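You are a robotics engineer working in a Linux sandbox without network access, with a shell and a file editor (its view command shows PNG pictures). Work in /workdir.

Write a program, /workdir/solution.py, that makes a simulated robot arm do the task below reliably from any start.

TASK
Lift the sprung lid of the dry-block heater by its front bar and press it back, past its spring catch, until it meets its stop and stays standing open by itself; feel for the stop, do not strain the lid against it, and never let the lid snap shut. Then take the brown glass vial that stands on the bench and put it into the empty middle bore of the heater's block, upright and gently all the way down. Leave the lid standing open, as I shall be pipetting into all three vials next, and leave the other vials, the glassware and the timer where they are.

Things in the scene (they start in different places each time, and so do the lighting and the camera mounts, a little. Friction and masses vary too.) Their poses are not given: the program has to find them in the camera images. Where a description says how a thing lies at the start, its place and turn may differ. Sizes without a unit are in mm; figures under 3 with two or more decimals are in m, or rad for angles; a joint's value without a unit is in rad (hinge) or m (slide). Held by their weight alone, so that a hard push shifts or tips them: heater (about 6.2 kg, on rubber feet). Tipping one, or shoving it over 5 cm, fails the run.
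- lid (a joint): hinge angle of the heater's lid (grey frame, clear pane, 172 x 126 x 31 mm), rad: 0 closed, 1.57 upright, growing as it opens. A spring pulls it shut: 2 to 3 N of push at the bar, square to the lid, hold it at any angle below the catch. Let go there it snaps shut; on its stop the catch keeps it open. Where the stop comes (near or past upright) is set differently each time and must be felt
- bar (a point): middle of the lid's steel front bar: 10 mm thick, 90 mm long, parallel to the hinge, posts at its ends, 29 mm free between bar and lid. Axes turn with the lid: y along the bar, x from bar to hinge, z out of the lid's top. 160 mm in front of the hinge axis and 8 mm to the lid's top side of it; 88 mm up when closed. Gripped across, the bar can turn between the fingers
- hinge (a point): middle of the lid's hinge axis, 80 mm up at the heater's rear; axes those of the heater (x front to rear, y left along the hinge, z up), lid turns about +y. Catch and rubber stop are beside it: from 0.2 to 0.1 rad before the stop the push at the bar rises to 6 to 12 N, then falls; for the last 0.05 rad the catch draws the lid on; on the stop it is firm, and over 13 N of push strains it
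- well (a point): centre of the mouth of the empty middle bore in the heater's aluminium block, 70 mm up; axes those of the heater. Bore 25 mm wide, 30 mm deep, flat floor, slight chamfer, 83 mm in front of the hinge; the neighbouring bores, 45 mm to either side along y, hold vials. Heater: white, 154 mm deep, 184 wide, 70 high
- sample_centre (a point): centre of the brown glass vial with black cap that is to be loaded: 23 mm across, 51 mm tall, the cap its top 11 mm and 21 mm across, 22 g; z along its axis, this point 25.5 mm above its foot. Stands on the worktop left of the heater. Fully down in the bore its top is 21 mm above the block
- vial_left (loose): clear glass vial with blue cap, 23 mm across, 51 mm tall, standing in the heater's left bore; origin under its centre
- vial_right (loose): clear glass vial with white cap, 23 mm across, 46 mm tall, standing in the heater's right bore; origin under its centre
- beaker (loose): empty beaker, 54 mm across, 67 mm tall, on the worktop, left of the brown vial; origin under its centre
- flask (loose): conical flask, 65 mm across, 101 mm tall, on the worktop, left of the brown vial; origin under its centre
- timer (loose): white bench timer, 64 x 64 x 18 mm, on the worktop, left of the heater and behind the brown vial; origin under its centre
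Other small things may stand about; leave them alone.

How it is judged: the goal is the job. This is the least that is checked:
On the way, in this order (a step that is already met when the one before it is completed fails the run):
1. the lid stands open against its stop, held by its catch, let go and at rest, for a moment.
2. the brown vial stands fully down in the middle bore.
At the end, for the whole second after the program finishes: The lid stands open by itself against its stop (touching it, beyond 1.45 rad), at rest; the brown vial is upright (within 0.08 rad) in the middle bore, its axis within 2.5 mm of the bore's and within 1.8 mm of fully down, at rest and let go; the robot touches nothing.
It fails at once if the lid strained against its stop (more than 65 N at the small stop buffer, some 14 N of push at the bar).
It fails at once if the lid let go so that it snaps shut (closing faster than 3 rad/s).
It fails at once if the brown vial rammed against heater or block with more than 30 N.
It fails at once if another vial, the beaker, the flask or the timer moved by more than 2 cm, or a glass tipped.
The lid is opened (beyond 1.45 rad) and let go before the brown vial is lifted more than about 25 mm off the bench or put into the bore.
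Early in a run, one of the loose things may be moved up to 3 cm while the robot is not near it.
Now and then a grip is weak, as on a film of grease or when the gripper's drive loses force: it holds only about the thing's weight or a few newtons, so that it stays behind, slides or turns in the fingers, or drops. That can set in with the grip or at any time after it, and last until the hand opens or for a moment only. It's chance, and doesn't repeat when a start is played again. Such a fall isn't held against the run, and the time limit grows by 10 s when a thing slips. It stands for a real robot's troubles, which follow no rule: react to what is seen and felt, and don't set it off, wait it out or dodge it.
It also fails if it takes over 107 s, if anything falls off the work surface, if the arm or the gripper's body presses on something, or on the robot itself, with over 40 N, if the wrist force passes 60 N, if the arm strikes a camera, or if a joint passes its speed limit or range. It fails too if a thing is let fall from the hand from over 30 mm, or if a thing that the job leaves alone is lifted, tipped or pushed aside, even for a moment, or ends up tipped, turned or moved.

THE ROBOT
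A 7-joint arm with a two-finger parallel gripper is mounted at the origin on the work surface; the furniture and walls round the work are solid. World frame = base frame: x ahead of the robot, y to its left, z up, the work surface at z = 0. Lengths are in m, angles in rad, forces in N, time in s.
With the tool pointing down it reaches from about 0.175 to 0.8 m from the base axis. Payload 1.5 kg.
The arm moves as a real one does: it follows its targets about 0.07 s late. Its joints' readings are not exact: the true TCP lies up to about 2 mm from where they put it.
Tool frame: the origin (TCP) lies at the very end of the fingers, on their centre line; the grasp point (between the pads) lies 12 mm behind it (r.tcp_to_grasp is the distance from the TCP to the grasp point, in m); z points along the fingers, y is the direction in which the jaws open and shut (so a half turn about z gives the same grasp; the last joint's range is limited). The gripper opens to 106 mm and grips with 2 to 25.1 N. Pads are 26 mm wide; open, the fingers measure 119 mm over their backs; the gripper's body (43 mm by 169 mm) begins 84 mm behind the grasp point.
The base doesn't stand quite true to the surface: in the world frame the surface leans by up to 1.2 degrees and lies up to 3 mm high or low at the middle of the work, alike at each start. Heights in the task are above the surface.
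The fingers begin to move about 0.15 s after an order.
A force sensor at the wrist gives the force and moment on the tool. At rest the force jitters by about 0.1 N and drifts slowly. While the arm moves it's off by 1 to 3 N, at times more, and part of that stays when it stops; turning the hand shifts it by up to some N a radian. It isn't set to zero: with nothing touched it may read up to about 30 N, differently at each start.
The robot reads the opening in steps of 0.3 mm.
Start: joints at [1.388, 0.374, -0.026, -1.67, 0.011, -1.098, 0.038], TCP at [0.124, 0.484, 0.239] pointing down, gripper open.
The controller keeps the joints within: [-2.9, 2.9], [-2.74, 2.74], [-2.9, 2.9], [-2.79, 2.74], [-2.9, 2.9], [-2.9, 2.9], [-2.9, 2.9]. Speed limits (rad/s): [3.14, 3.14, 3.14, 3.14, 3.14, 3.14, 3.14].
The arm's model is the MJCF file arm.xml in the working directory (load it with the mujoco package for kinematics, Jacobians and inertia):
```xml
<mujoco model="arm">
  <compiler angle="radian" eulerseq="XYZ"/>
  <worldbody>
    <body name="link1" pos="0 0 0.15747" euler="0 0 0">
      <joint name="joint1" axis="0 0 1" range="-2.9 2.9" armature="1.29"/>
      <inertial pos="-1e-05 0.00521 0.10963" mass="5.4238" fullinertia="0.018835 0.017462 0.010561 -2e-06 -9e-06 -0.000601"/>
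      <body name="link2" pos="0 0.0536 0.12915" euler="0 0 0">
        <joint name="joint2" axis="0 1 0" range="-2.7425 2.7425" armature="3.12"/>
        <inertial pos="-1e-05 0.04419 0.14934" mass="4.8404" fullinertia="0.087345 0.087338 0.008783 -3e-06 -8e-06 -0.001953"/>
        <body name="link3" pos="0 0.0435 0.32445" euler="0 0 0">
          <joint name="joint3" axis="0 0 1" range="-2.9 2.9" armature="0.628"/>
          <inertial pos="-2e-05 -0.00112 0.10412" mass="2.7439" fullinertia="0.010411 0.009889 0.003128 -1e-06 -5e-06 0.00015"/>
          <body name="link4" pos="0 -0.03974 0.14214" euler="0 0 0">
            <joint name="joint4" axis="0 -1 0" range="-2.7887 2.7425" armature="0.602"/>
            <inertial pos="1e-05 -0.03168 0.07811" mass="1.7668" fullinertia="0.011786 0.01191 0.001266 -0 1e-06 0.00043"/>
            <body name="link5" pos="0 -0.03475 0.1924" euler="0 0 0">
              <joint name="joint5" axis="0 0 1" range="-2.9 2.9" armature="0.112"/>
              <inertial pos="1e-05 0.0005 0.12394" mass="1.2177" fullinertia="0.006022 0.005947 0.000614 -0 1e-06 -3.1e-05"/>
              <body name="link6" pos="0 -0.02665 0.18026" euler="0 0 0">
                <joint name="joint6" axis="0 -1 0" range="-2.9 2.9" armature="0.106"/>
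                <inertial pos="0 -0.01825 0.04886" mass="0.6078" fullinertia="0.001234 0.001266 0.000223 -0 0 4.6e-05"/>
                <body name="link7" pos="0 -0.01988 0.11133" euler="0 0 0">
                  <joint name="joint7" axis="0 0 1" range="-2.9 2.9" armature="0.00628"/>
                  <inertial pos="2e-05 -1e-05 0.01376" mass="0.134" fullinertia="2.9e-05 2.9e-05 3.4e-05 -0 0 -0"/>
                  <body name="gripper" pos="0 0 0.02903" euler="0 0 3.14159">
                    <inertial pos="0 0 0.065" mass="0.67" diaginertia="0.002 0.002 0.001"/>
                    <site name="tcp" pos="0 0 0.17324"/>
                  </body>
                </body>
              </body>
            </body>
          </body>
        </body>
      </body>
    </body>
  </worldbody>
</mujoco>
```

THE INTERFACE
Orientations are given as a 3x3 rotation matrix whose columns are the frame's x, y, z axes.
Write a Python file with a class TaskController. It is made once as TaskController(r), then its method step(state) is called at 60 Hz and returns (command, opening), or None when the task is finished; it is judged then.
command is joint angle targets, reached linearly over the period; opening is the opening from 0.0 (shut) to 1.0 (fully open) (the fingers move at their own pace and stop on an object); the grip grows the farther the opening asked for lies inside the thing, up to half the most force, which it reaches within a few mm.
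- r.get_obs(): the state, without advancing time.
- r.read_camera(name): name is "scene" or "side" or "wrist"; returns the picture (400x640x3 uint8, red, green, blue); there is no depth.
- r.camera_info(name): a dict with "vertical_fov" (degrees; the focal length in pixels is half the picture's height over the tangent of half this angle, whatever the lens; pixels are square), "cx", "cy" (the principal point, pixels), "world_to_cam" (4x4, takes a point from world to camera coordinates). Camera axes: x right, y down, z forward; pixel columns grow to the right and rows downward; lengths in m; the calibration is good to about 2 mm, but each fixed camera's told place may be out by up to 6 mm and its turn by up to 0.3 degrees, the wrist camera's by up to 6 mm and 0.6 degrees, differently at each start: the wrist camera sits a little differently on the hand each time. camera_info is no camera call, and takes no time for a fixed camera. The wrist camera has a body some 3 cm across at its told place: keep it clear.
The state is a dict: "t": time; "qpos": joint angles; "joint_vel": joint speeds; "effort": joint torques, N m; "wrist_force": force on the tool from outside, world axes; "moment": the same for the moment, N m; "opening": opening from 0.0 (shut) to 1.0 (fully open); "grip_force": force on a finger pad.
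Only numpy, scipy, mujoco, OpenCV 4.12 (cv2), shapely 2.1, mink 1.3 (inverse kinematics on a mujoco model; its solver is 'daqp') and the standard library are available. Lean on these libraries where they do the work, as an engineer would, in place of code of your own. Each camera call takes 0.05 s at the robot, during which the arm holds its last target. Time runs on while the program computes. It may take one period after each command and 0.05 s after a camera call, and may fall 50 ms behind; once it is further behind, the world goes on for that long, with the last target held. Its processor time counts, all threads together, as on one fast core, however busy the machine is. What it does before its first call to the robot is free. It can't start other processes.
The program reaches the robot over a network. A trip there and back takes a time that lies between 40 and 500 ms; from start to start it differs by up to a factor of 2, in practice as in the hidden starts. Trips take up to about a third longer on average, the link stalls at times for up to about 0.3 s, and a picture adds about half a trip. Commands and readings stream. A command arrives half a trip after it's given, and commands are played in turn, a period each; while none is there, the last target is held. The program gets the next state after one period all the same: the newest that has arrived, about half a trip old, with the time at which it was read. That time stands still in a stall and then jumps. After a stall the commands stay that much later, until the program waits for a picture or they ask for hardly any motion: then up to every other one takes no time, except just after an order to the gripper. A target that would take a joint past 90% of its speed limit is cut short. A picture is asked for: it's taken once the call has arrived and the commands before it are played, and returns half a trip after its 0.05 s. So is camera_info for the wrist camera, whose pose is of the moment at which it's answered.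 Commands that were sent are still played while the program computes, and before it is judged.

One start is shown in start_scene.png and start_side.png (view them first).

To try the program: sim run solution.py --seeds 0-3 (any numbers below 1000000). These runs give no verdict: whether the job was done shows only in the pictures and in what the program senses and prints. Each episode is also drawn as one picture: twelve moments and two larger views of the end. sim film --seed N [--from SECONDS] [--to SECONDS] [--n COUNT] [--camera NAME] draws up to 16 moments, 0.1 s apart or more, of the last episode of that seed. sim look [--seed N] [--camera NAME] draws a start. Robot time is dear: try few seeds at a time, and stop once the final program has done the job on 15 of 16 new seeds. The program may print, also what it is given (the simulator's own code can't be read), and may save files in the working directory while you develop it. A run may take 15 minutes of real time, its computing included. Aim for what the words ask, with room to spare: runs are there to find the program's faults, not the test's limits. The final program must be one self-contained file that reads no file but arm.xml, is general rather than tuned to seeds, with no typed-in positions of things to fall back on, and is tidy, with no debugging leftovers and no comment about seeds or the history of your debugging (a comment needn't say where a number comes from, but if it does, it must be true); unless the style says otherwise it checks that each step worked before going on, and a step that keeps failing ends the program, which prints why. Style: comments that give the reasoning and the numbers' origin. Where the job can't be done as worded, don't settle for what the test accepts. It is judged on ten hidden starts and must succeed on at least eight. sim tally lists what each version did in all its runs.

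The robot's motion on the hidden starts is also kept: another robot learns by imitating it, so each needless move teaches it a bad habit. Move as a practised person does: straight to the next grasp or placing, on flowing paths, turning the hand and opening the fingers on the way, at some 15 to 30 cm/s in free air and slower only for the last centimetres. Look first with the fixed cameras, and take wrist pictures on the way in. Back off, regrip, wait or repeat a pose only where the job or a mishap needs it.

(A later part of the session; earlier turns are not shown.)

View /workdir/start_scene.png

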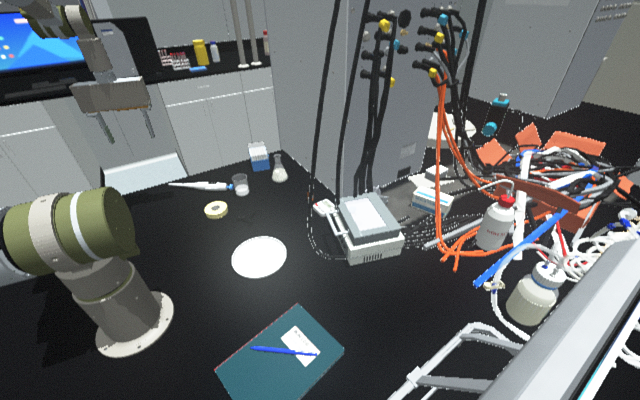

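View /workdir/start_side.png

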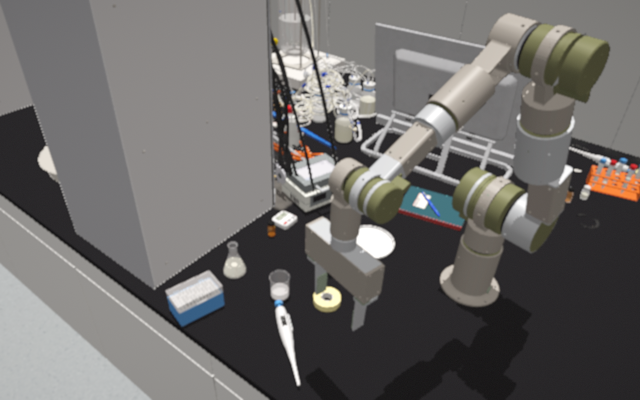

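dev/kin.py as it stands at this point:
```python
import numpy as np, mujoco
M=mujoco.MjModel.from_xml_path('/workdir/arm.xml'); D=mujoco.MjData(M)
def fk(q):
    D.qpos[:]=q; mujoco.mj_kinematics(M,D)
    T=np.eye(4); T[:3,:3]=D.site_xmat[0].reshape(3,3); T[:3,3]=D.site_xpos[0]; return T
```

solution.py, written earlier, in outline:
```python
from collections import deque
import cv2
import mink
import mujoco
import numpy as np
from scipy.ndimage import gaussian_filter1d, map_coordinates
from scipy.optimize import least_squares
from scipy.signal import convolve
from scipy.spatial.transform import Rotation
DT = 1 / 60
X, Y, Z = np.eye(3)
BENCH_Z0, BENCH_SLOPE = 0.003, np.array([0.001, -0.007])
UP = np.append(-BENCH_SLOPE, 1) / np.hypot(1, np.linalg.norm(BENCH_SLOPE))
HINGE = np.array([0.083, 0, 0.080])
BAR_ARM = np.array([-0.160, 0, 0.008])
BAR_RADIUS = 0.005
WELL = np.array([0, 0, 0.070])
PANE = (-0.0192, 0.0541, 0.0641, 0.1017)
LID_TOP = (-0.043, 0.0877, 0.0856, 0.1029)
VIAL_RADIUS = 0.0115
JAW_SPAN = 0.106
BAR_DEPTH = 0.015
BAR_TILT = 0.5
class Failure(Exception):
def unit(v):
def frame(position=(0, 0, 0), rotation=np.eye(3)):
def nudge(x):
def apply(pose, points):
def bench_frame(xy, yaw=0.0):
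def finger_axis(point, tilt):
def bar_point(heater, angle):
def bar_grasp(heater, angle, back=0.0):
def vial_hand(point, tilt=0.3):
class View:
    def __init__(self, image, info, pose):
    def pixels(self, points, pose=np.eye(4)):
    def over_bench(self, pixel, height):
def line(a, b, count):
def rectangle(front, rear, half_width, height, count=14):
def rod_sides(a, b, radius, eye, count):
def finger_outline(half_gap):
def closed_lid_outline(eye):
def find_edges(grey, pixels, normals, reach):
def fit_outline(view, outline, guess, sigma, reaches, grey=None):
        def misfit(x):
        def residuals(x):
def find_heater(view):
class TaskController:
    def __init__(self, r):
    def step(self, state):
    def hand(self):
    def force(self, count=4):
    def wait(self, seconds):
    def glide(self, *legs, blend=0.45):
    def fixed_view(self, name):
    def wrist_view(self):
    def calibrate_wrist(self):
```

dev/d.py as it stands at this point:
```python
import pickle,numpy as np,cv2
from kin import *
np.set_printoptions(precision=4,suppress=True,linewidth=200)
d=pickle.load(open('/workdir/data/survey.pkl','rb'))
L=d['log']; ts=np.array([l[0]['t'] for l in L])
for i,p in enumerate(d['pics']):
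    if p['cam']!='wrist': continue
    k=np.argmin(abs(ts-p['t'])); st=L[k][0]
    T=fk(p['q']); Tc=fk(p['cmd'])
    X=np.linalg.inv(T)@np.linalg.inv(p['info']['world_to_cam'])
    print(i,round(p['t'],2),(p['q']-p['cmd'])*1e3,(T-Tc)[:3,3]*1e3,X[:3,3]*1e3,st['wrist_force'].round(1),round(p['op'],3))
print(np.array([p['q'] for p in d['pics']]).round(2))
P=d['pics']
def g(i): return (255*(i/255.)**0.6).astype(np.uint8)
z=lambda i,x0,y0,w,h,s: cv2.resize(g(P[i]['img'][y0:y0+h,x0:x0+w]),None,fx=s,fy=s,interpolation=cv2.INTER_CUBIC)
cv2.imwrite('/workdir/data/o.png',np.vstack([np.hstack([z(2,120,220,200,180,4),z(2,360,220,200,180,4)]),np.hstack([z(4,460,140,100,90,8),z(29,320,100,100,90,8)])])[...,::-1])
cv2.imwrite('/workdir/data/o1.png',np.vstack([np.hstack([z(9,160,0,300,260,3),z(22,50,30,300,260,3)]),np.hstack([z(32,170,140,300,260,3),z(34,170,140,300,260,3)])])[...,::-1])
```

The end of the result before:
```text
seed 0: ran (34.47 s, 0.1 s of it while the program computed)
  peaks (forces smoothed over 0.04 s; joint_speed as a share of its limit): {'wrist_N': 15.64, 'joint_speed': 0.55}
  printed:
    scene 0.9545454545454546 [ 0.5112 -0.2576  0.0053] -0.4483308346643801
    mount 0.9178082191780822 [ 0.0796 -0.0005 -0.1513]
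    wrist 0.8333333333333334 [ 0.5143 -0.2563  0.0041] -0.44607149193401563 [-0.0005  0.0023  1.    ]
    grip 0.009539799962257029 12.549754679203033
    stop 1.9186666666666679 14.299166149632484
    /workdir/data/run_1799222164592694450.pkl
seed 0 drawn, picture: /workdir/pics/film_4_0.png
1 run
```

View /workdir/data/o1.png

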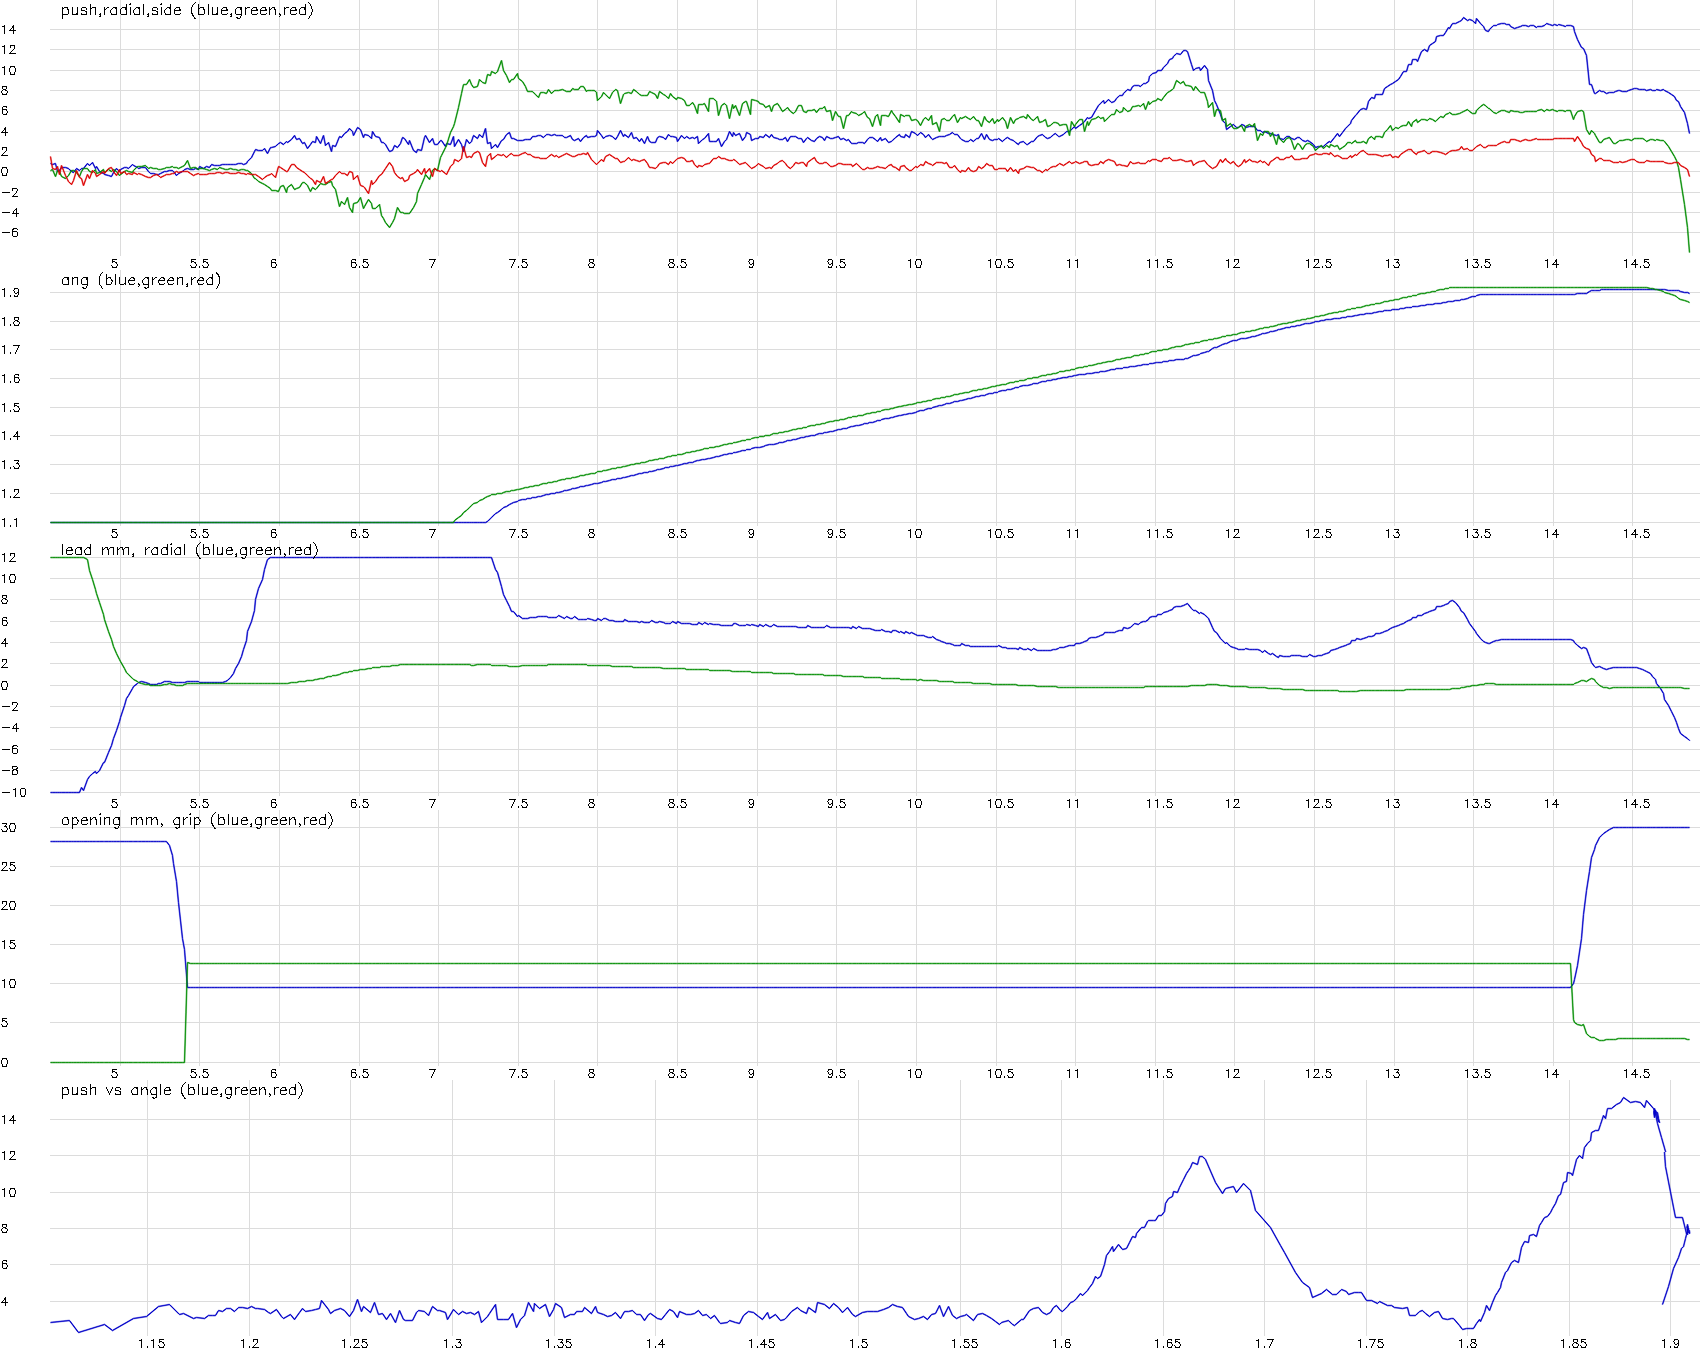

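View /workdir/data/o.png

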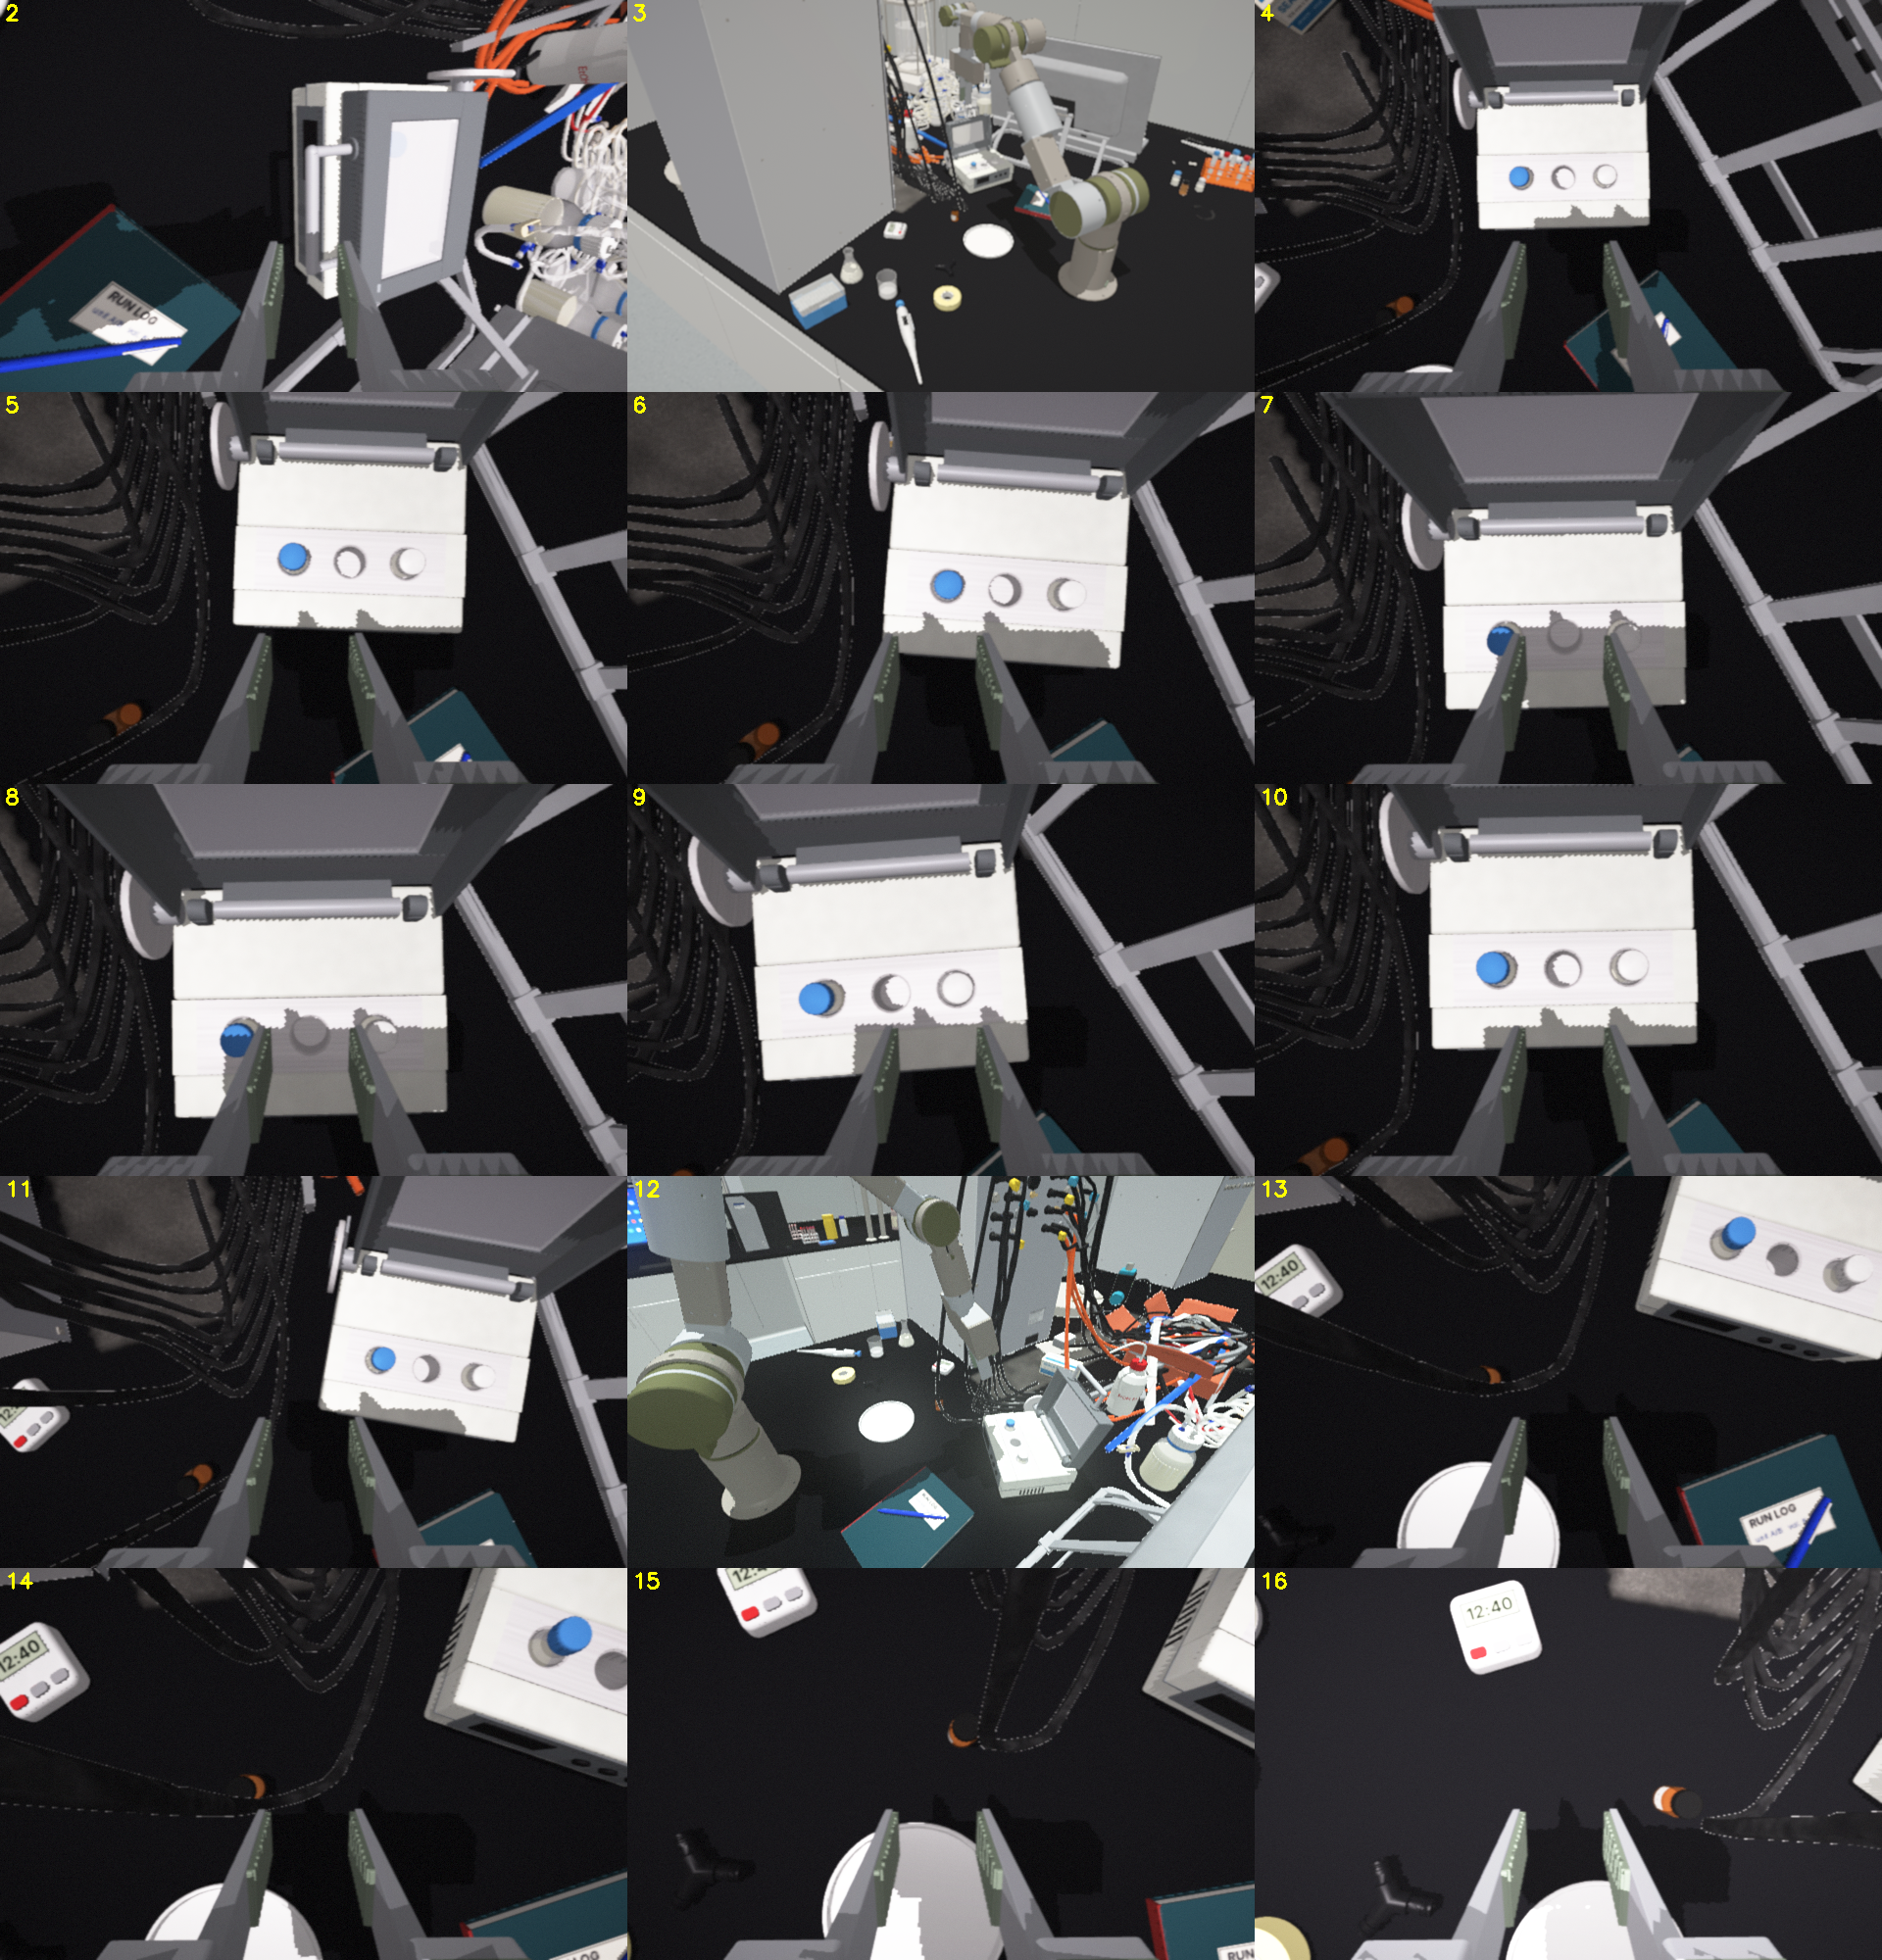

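```bash
cd /workdir/dev; cat > f.py <<'E'
exec(open('lid.py').read().split('k=a[:,0]')[0])
M_=np.array([l[0]['moment'] for l in L]); M_=(M_-M_[20:30].mean(0))@H[:3,:3]
T=np.array([fk(l[0]['qpos']) for l in L]); z=T[:,:3,2]@H[:3,:3]
out=[]
for dist in (-.015,.158,): out.append((M_-np.cross(z*dist,F))[:,1])
plot([('My',t,M_[:,1]),('tau ref tcp',t,out[0]),('tau ref flange',t,out[1]),('F heater axes',t,F)])
P=d['pics']
z=lambda i,x0,y0,w,h,s: cv2.resize(P[i]['img'][y0:y0+h,x0:x0+w],None,fx=s,fy=s,interpolation=cv2.INTER_CUBIC)
cv2.imwrite('/workdir/data/o1.png',np.vstack([np.hstack([z(10,165,20,300,260,3),z(6,240,40,300,260,3)]),np.hstack([z(10,215,150,200,80,4.5),z(8,215,210,200,80,4.5)])])[...,::-1])
E
python f.py -1
```

View /workdir/data/o.png

View /workdir/data/o1.png

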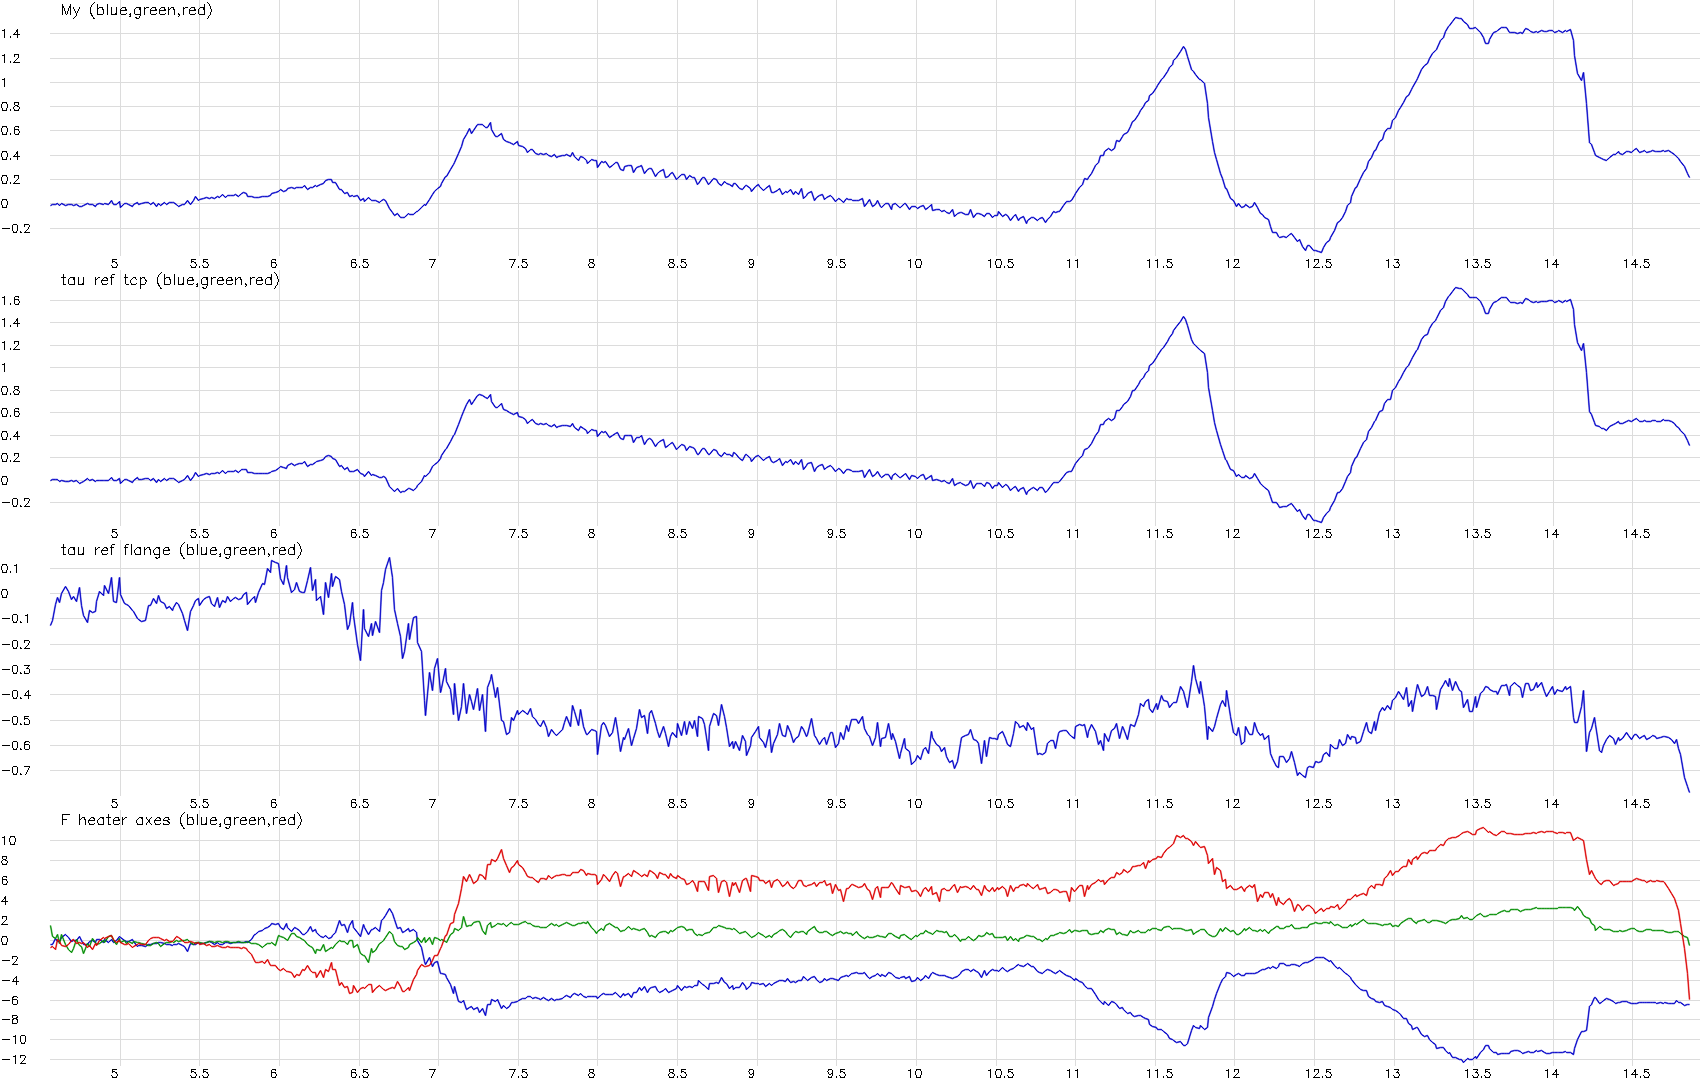

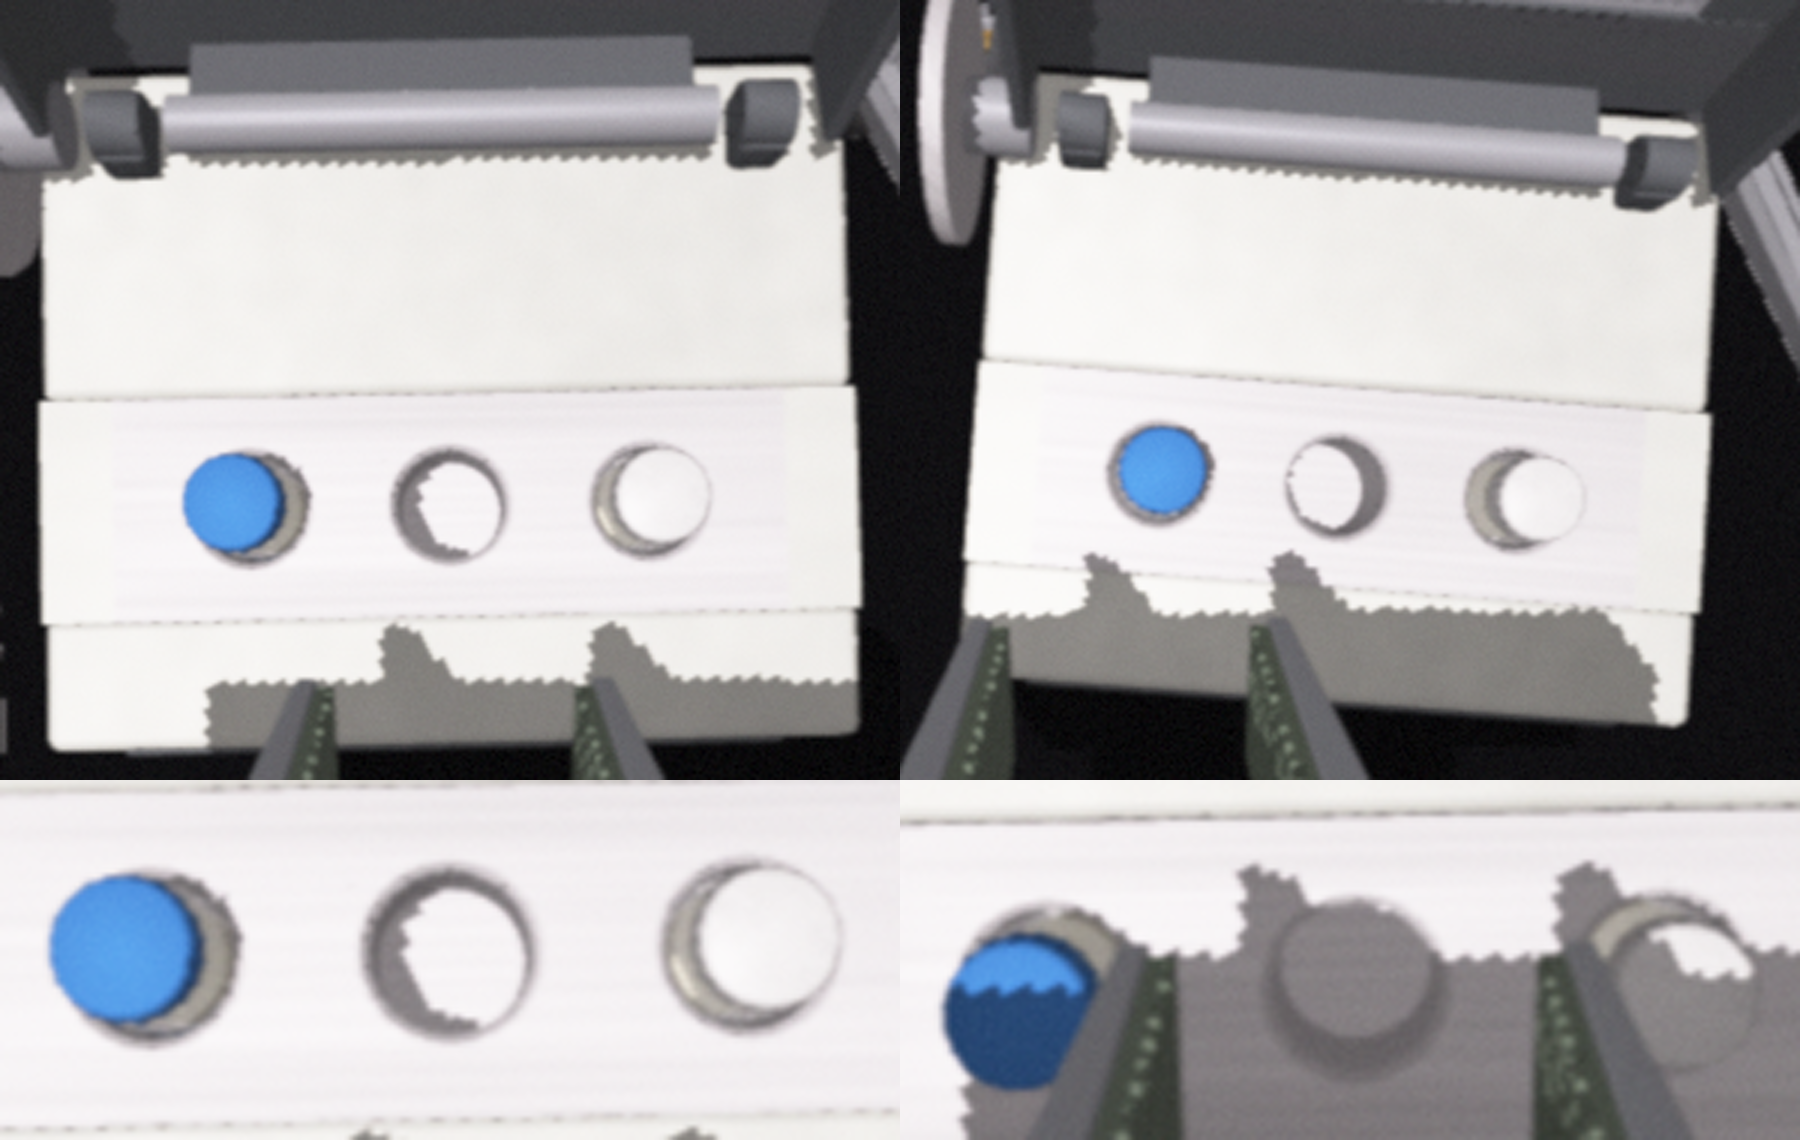

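```bash
cd /workdir/dev; export OMP_NUM_THREADS=1 OPENBLAS_NUM_THREADS=1; cat > blk.py <<'E'
import sys,pickle,glob; sys.path.insert(0,'/workdir')
from solution import *
from kin import fk
np.set_printoptions(precision=4,suppress=True,linewidth=200)
d=pickle.load(open(sorted(glob.glob('/workdir/data/run_*'))[0],'rb')); H=d['vars']['heater']; mount=d['vars']['mount']; info=d['vars']['wrist_lens']
Vs=[View(d['pics'][i]['img'],info,fk(d['pics'][i]['q'])@mount) for i in (4,5,6,7,8,9,10,11)]
G=dict(w1=.092,w2=.0905,z2=.069,xf=-.056,zf=.069,rb=.013,xr=.096)
def model(g):
    a=np.linspace(0,2*np.pi,24,endpoint=False); c=lambda a: np.c_[g['rb']*np.cos(a),g['rb']*np.sin(a),.07+0*a]
    side=np.concatenate([line((.024,g['w1'],.07),(-.024,g['w1'],.07),10),line((.066,g['w2'],g['z2']),(.026,g['w2'],g['z2']),8),line((-.026,g['w2'],g['z2']),(-.053,g['w2'],g['z2']),6),line((g['xr'],.06,g['z2']),(g['xr'],.08,g['z2']),4)])
    return np.concatenate([side,side[:,::-1]*[1,-1,1],line((g['xf'],.088,g['zf']),(g['xf'],-.088,g['zf']),30),np.stack([c(a),c(a-.01)],1)])
K=list(G); nk=len(K); x0=np.r_[[G[k] for k in K],np.zeros(6+3*len(Vs))]; sig=np.r_[[.003]*nk,.005,.005,.005,.02,.02,.02,[.0008]*3*len(Vs)]
pose=lambda x,i: frame(x[nk+6+3*i:nk+9+3*i])@H@nudge(x[nk:nk+6]); x=x0.copy()
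for w in (6,4,3,2,2):
    obs=[]
    for i,v in enumerate(Vs):
        px=v.pixels(model(dict(zip(K,x))),pose(x,i)); n=unit(px[:,1]-px[:,0])[:,::-1]*[1,-1]; obs.append((*find_edges(v.grey,px[:,0],n,w),n))
    sc=max(.3,w/8); rob=lambda r: np.sign(r)*sc*np.sqrt(np.log1p((r/sc)**2))
    def res(x):
        E=model(dict(zip(K,x)))[:,0]
        return np.concatenate([rob(((v.pixels(E,pose(x,i))-m)*n).sum(1)[ok])/.3 for i,(v,(m,ok,n)) in enumerate(zip(Vs,obs))]+[(x-x0)/sig])
    x=least_squares(res,x,x_scale=sig,max_nfev=12).x; r=res(x)[:-len(x)]*.3; print(w,len(r),np.median(abs(r)))
print({k:round(float(a)*1e3,2) for k,a in zip(K,x)}); print(x[nk:nk+6]*1e3); print(x[nk+6:].reshape(-1,3)*1e3); P=H@nudge(x[nk:nk+6]); print(P, apply(P,WELL), apply(H,WELL))
A=[]
for i in (1,2,4,6):
    v=Vs[i]; im=cv2.resize(v.image[20:360,150:540,::-1],None,fx=2.4,fy=2.4); uv=v.pixels(model(dict(zip(K,x)))[:,0],pose(x,i))-[150,20]
    for u,o in zip(uv,obs[i][1]): cv2.circle(im,tuple(((u+.5)*2.4*16-8).astype(int)),24,(0,200,0) if o else (0,0,255),-1,shift=4)
    A.append(im)
cv2.imwrite('../data/o.png',np.vstack([np.hstack(A[:2]),np.hstack(A[2:])]))
E
python blk.py
cat > col.py <<'E'
import sys,pickle,glob; sys.path.insert(0,'/workdir')
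from solution import *
np.set_printoptions(precision=3,suppress=True,linewidth=200)
L=pickle.load(open('/workdir/data/looks.pkl','rb'))
V=lambda im,info: View(im,info,np.linalg.inv(info['world_to_cam']))
for s in range(3,45):
  for c in ('scene','side'):
    v=V(*L[s,c]); im=cv2.GaussianBlur(v.image,(0,0),.7).astype(float); r,g,b=np.moveaxis(im,2,0)
    m=(r-b>22)&(r-g>.4*(r-b))&(r-g<.85*(r-b))&(r-b>.25*r)
    n,lab,st,cen=cv2.connectedComponentsWithStats(m.astype(np.uint8)); o=[]
    for k in range(1,n):
        p=v.over_bench(cen[k],.02); dist=np.linalg.norm(p-v.pose[:3,3]); a=st[k,4]*(dist/v.focal)**2*1e6
        if .2<np.hypot(*p[:2])<.8 and p[0]>.1 and p[1]>-.1 and a>100: o.append(f'{p[:2]} a={a:.0f} {im[lab==k].mean(0).round()}')
    print(s,c,o)
E
python col.py
```

View /workdir/data/o.png

```text
6 840 0.14711966836148221
4 847 0.13893525281515737
3 845 0.1285585062260856
2 837 0.12005607494435526
2 838 0.12072918947667022
{'w1': 92.98, 'w2': 92.35, 'z2': 68.26, 'xf': -53.95, 'zf': 67.87, 'rb': 13.05, 'xr': 100.7}
[-1.6696 -0.0801 -1.2696 -2.4751  4.2755 -2.7699]
[[-0.017  -0.1464  0.0085]
 [-0.0011 -0.2122 -0.08  ]
 [-0.2185 -0.0361 -0.0517]
 [ 0.1504  0.1699 -0.0616]
 [ 0.1053  0.1582 -0.055 ]
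 [ 0.3772 -0.1683  0.1561]
 [-0.0062 -0.1941 -0.344 ]
 [-0.4235  0.4474  0.3959]]
[[ 0.9009  0.4339  0.0045  0.5128]
 [-0.4339  0.9009  0.0027 -0.2556]
 [-0.0029 -0.0044  1.      0.0028]
 [ 0.      0.      0.      1.    ]] [ 0.5131 -0.2555  0.0728] [ 0.5143 -0.2561  0.0741]
3 scene ['[0.501 0.156] a=935 [103.  66.  38.]']
3 side ['[0.487 0.173] a=829 [102.  68.  42.]']
4 scene ['[0.426 0.186] a=747 [113.  76.  54.]']
4 side []
5 scene ['[0.519 0.017] a=814 [101.  59.  31.]']
5 side ['[0.506 0.042] a=965 [111.  70.  37.]']
6 scene ['[0.379 0.224] a=915 [111.  70.  45.]']
6 side []
7 scene ['[0.445 0.145] a=780 [108.  73.  49.]']
7 side []
8 scene ['[0.492 0.235] a=685 [108.  78.  60.]']
8 side ['[0.478 0.247] a=932 [126.  86.  57.]']
9 scene ['[0.455 0.182] a=699 [95. 60. 36.]']
9 side ['[0.446 0.205] a=289 [114.  88.  71.]']
10 scene ['[0.425 0.251] a=776 [129.  90.  67.]']
10 side ['[0.414 0.264] a=825 [124.  95.  73.]']
11 scene ['[0.439 0.135] a=745 [112.  70.  43.]']
11 side []
12 scene ['[0.354 0.263] a=763 [108.  77.  56.]']
12 side ['[0.347 0.281] a=426 [105.  71.  46.]']
13 scene ['[0.458 0.295] a=852 [102.  65.  38.]']
13 side ['[0.447 0.305] a=681 [111.  79.  54.]']
14 scene ['[0.582 0.169] a=701 [133.  93.  68.]']
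14 side ['[0.569 0.188] a=814 [97. 63. 39.]']
15 scene ['[0.427 0.291] a=835 [107.  68.  42.]']
15 side ['[0.414 0.302] a=756 [96. 61. 34.]']
16 scene ['[0.506 0.132] a=945 [99. 59. 32.]']
16 side ['[0.493 0.153] a=889 [102.  64.  34.]']
17 scene ['[0.406 0.325] a=1091 [117.  68.  39.]']
17 side ['[0.392 0.336] a=911 [106.  64.  33.]']
18 scene ['[0.458 0.199] a=882 [117.  80.  55.]']
18 side ['[0.445 0.212] a=647 [111.  79.  56.]']
19 scene ['[0.504 0.22 ] a=714 [105.  68.  44.]']
19 side ['[0.487 0.234] a=823 [94. 59. 32.]']
20 scene ['[0.5   0.194] a=931 [120.  69.  36.]']
20 side ['[0.486 0.207] a=666 [101.  70.  49.]']
21 scene ['[0.487 0.212] a=884 [101.  61.  32.]']
21 side ['[0.478 0.224] a=729 [104.  71.  47.]']
22 scene ['[0.482 0.131] a=759 [121.  83.  61.]']
22 side []
23 scene ['[0.516 0.241] a=784 [112.  74.  51.]']
23 side ['[0.505 0.258] a=1060 [106.  63.  29.]']
24 scene ['[0.5   0.122] a=819 [102.  61.  33.]']
24 side ['[0.493 0.139] a=622 [92. 65. 45.]']
25 scene ['[0.407 0.314] a=1016 [110.  66.  37.]']
25 side ['[0.394 0.323] a=914 [103.  66.  42.]']
26 scene ['[0.401 0.148] a=871 [102.  62.  34.]']
26 side []
27 scene ['[0.545 0.017] a=892 [108.  63.  34.]']
27 side ['[0.532 0.039] a=810 [99. 67. 42.]']
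28 scene ['[0.55  0.369] a=308 [108.  79.  61.]']
28 side ['[0.526 0.365] a=975 [104.  66.  35.]']
29 scene ['[0.428 0.176] a=853 [110.  65.  38.]']
29 side []
30 scene ['[0.432 0.16 ] a=957 [116.  70.  38.]']
30 side []
31 scene ['[0.514 0.353] a=841 [105.  71.  51.]']
31 side ['[0.501 0.366] a=660 [99. 70. 49.]']
32 scene ['[0.415 0.214] a=813 [104.  62.  34.]']
32 side ['[0.406 0.235] a=358 [102.  76.  56.]']
33 scene ['[0.518 0.181] a=847 [131.  90.  63.]']
33 side ['[0.503 0.2  ] a=698 [109.  76.  55.]']
34 scene ['[0.378 0.254] a=911 [124.  88.  65.]']
34 side ['[0.366 0.269] a=770 [109.  75.  53.]']
35 scene ['[0.532 0.04 ] a=617 [100.  66.  43.]']
35 side ['[0.52  0.062] a=934 [113.  72.  40.]']
36 scene ['[0.396 0.198] a=864 [100.  61.  34.]']
36 side []
37 scene ['[0.394 0.186] a=729 [120.  90.  69.]']
37 side []
38 scene ['[0.44  0.211] a=870 [101.  61.  32.]']
38 side ['[0.429 0.231] a=688 [128.  88.  53.]']
39 scene ['[0.454 0.236] a=894 [109.  72.  48.]']
39 side ['[0.439 0.254] a=807 [115.  80.  55.]']
40 scene ['[0.408 0.121] a=730 [99. 62. 36.]']
40 side []
41 scene ['[0.582 0.171] a=222 [95. 70. 52.]']
41 side ['[0.552 0.181] a=864 [108.  77.  58.]']
42 scene ['[0.494 0.317] a=901 [101.  60.  32.]']
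42 side ['[0.479 0.329] a=700 [99. 69. 45.]']
43 scene ['[0.46  0.201] a=849 [120.  86.  63.]']
43 side ['[0.447 0.216] a=707 [109.  77.  54.]']
44 scene ['[0.562 0.119] a=756 [104.  67.  42.]']
44 side ['[0.544 0.139] a=727 [101.  71.  52.]']
```

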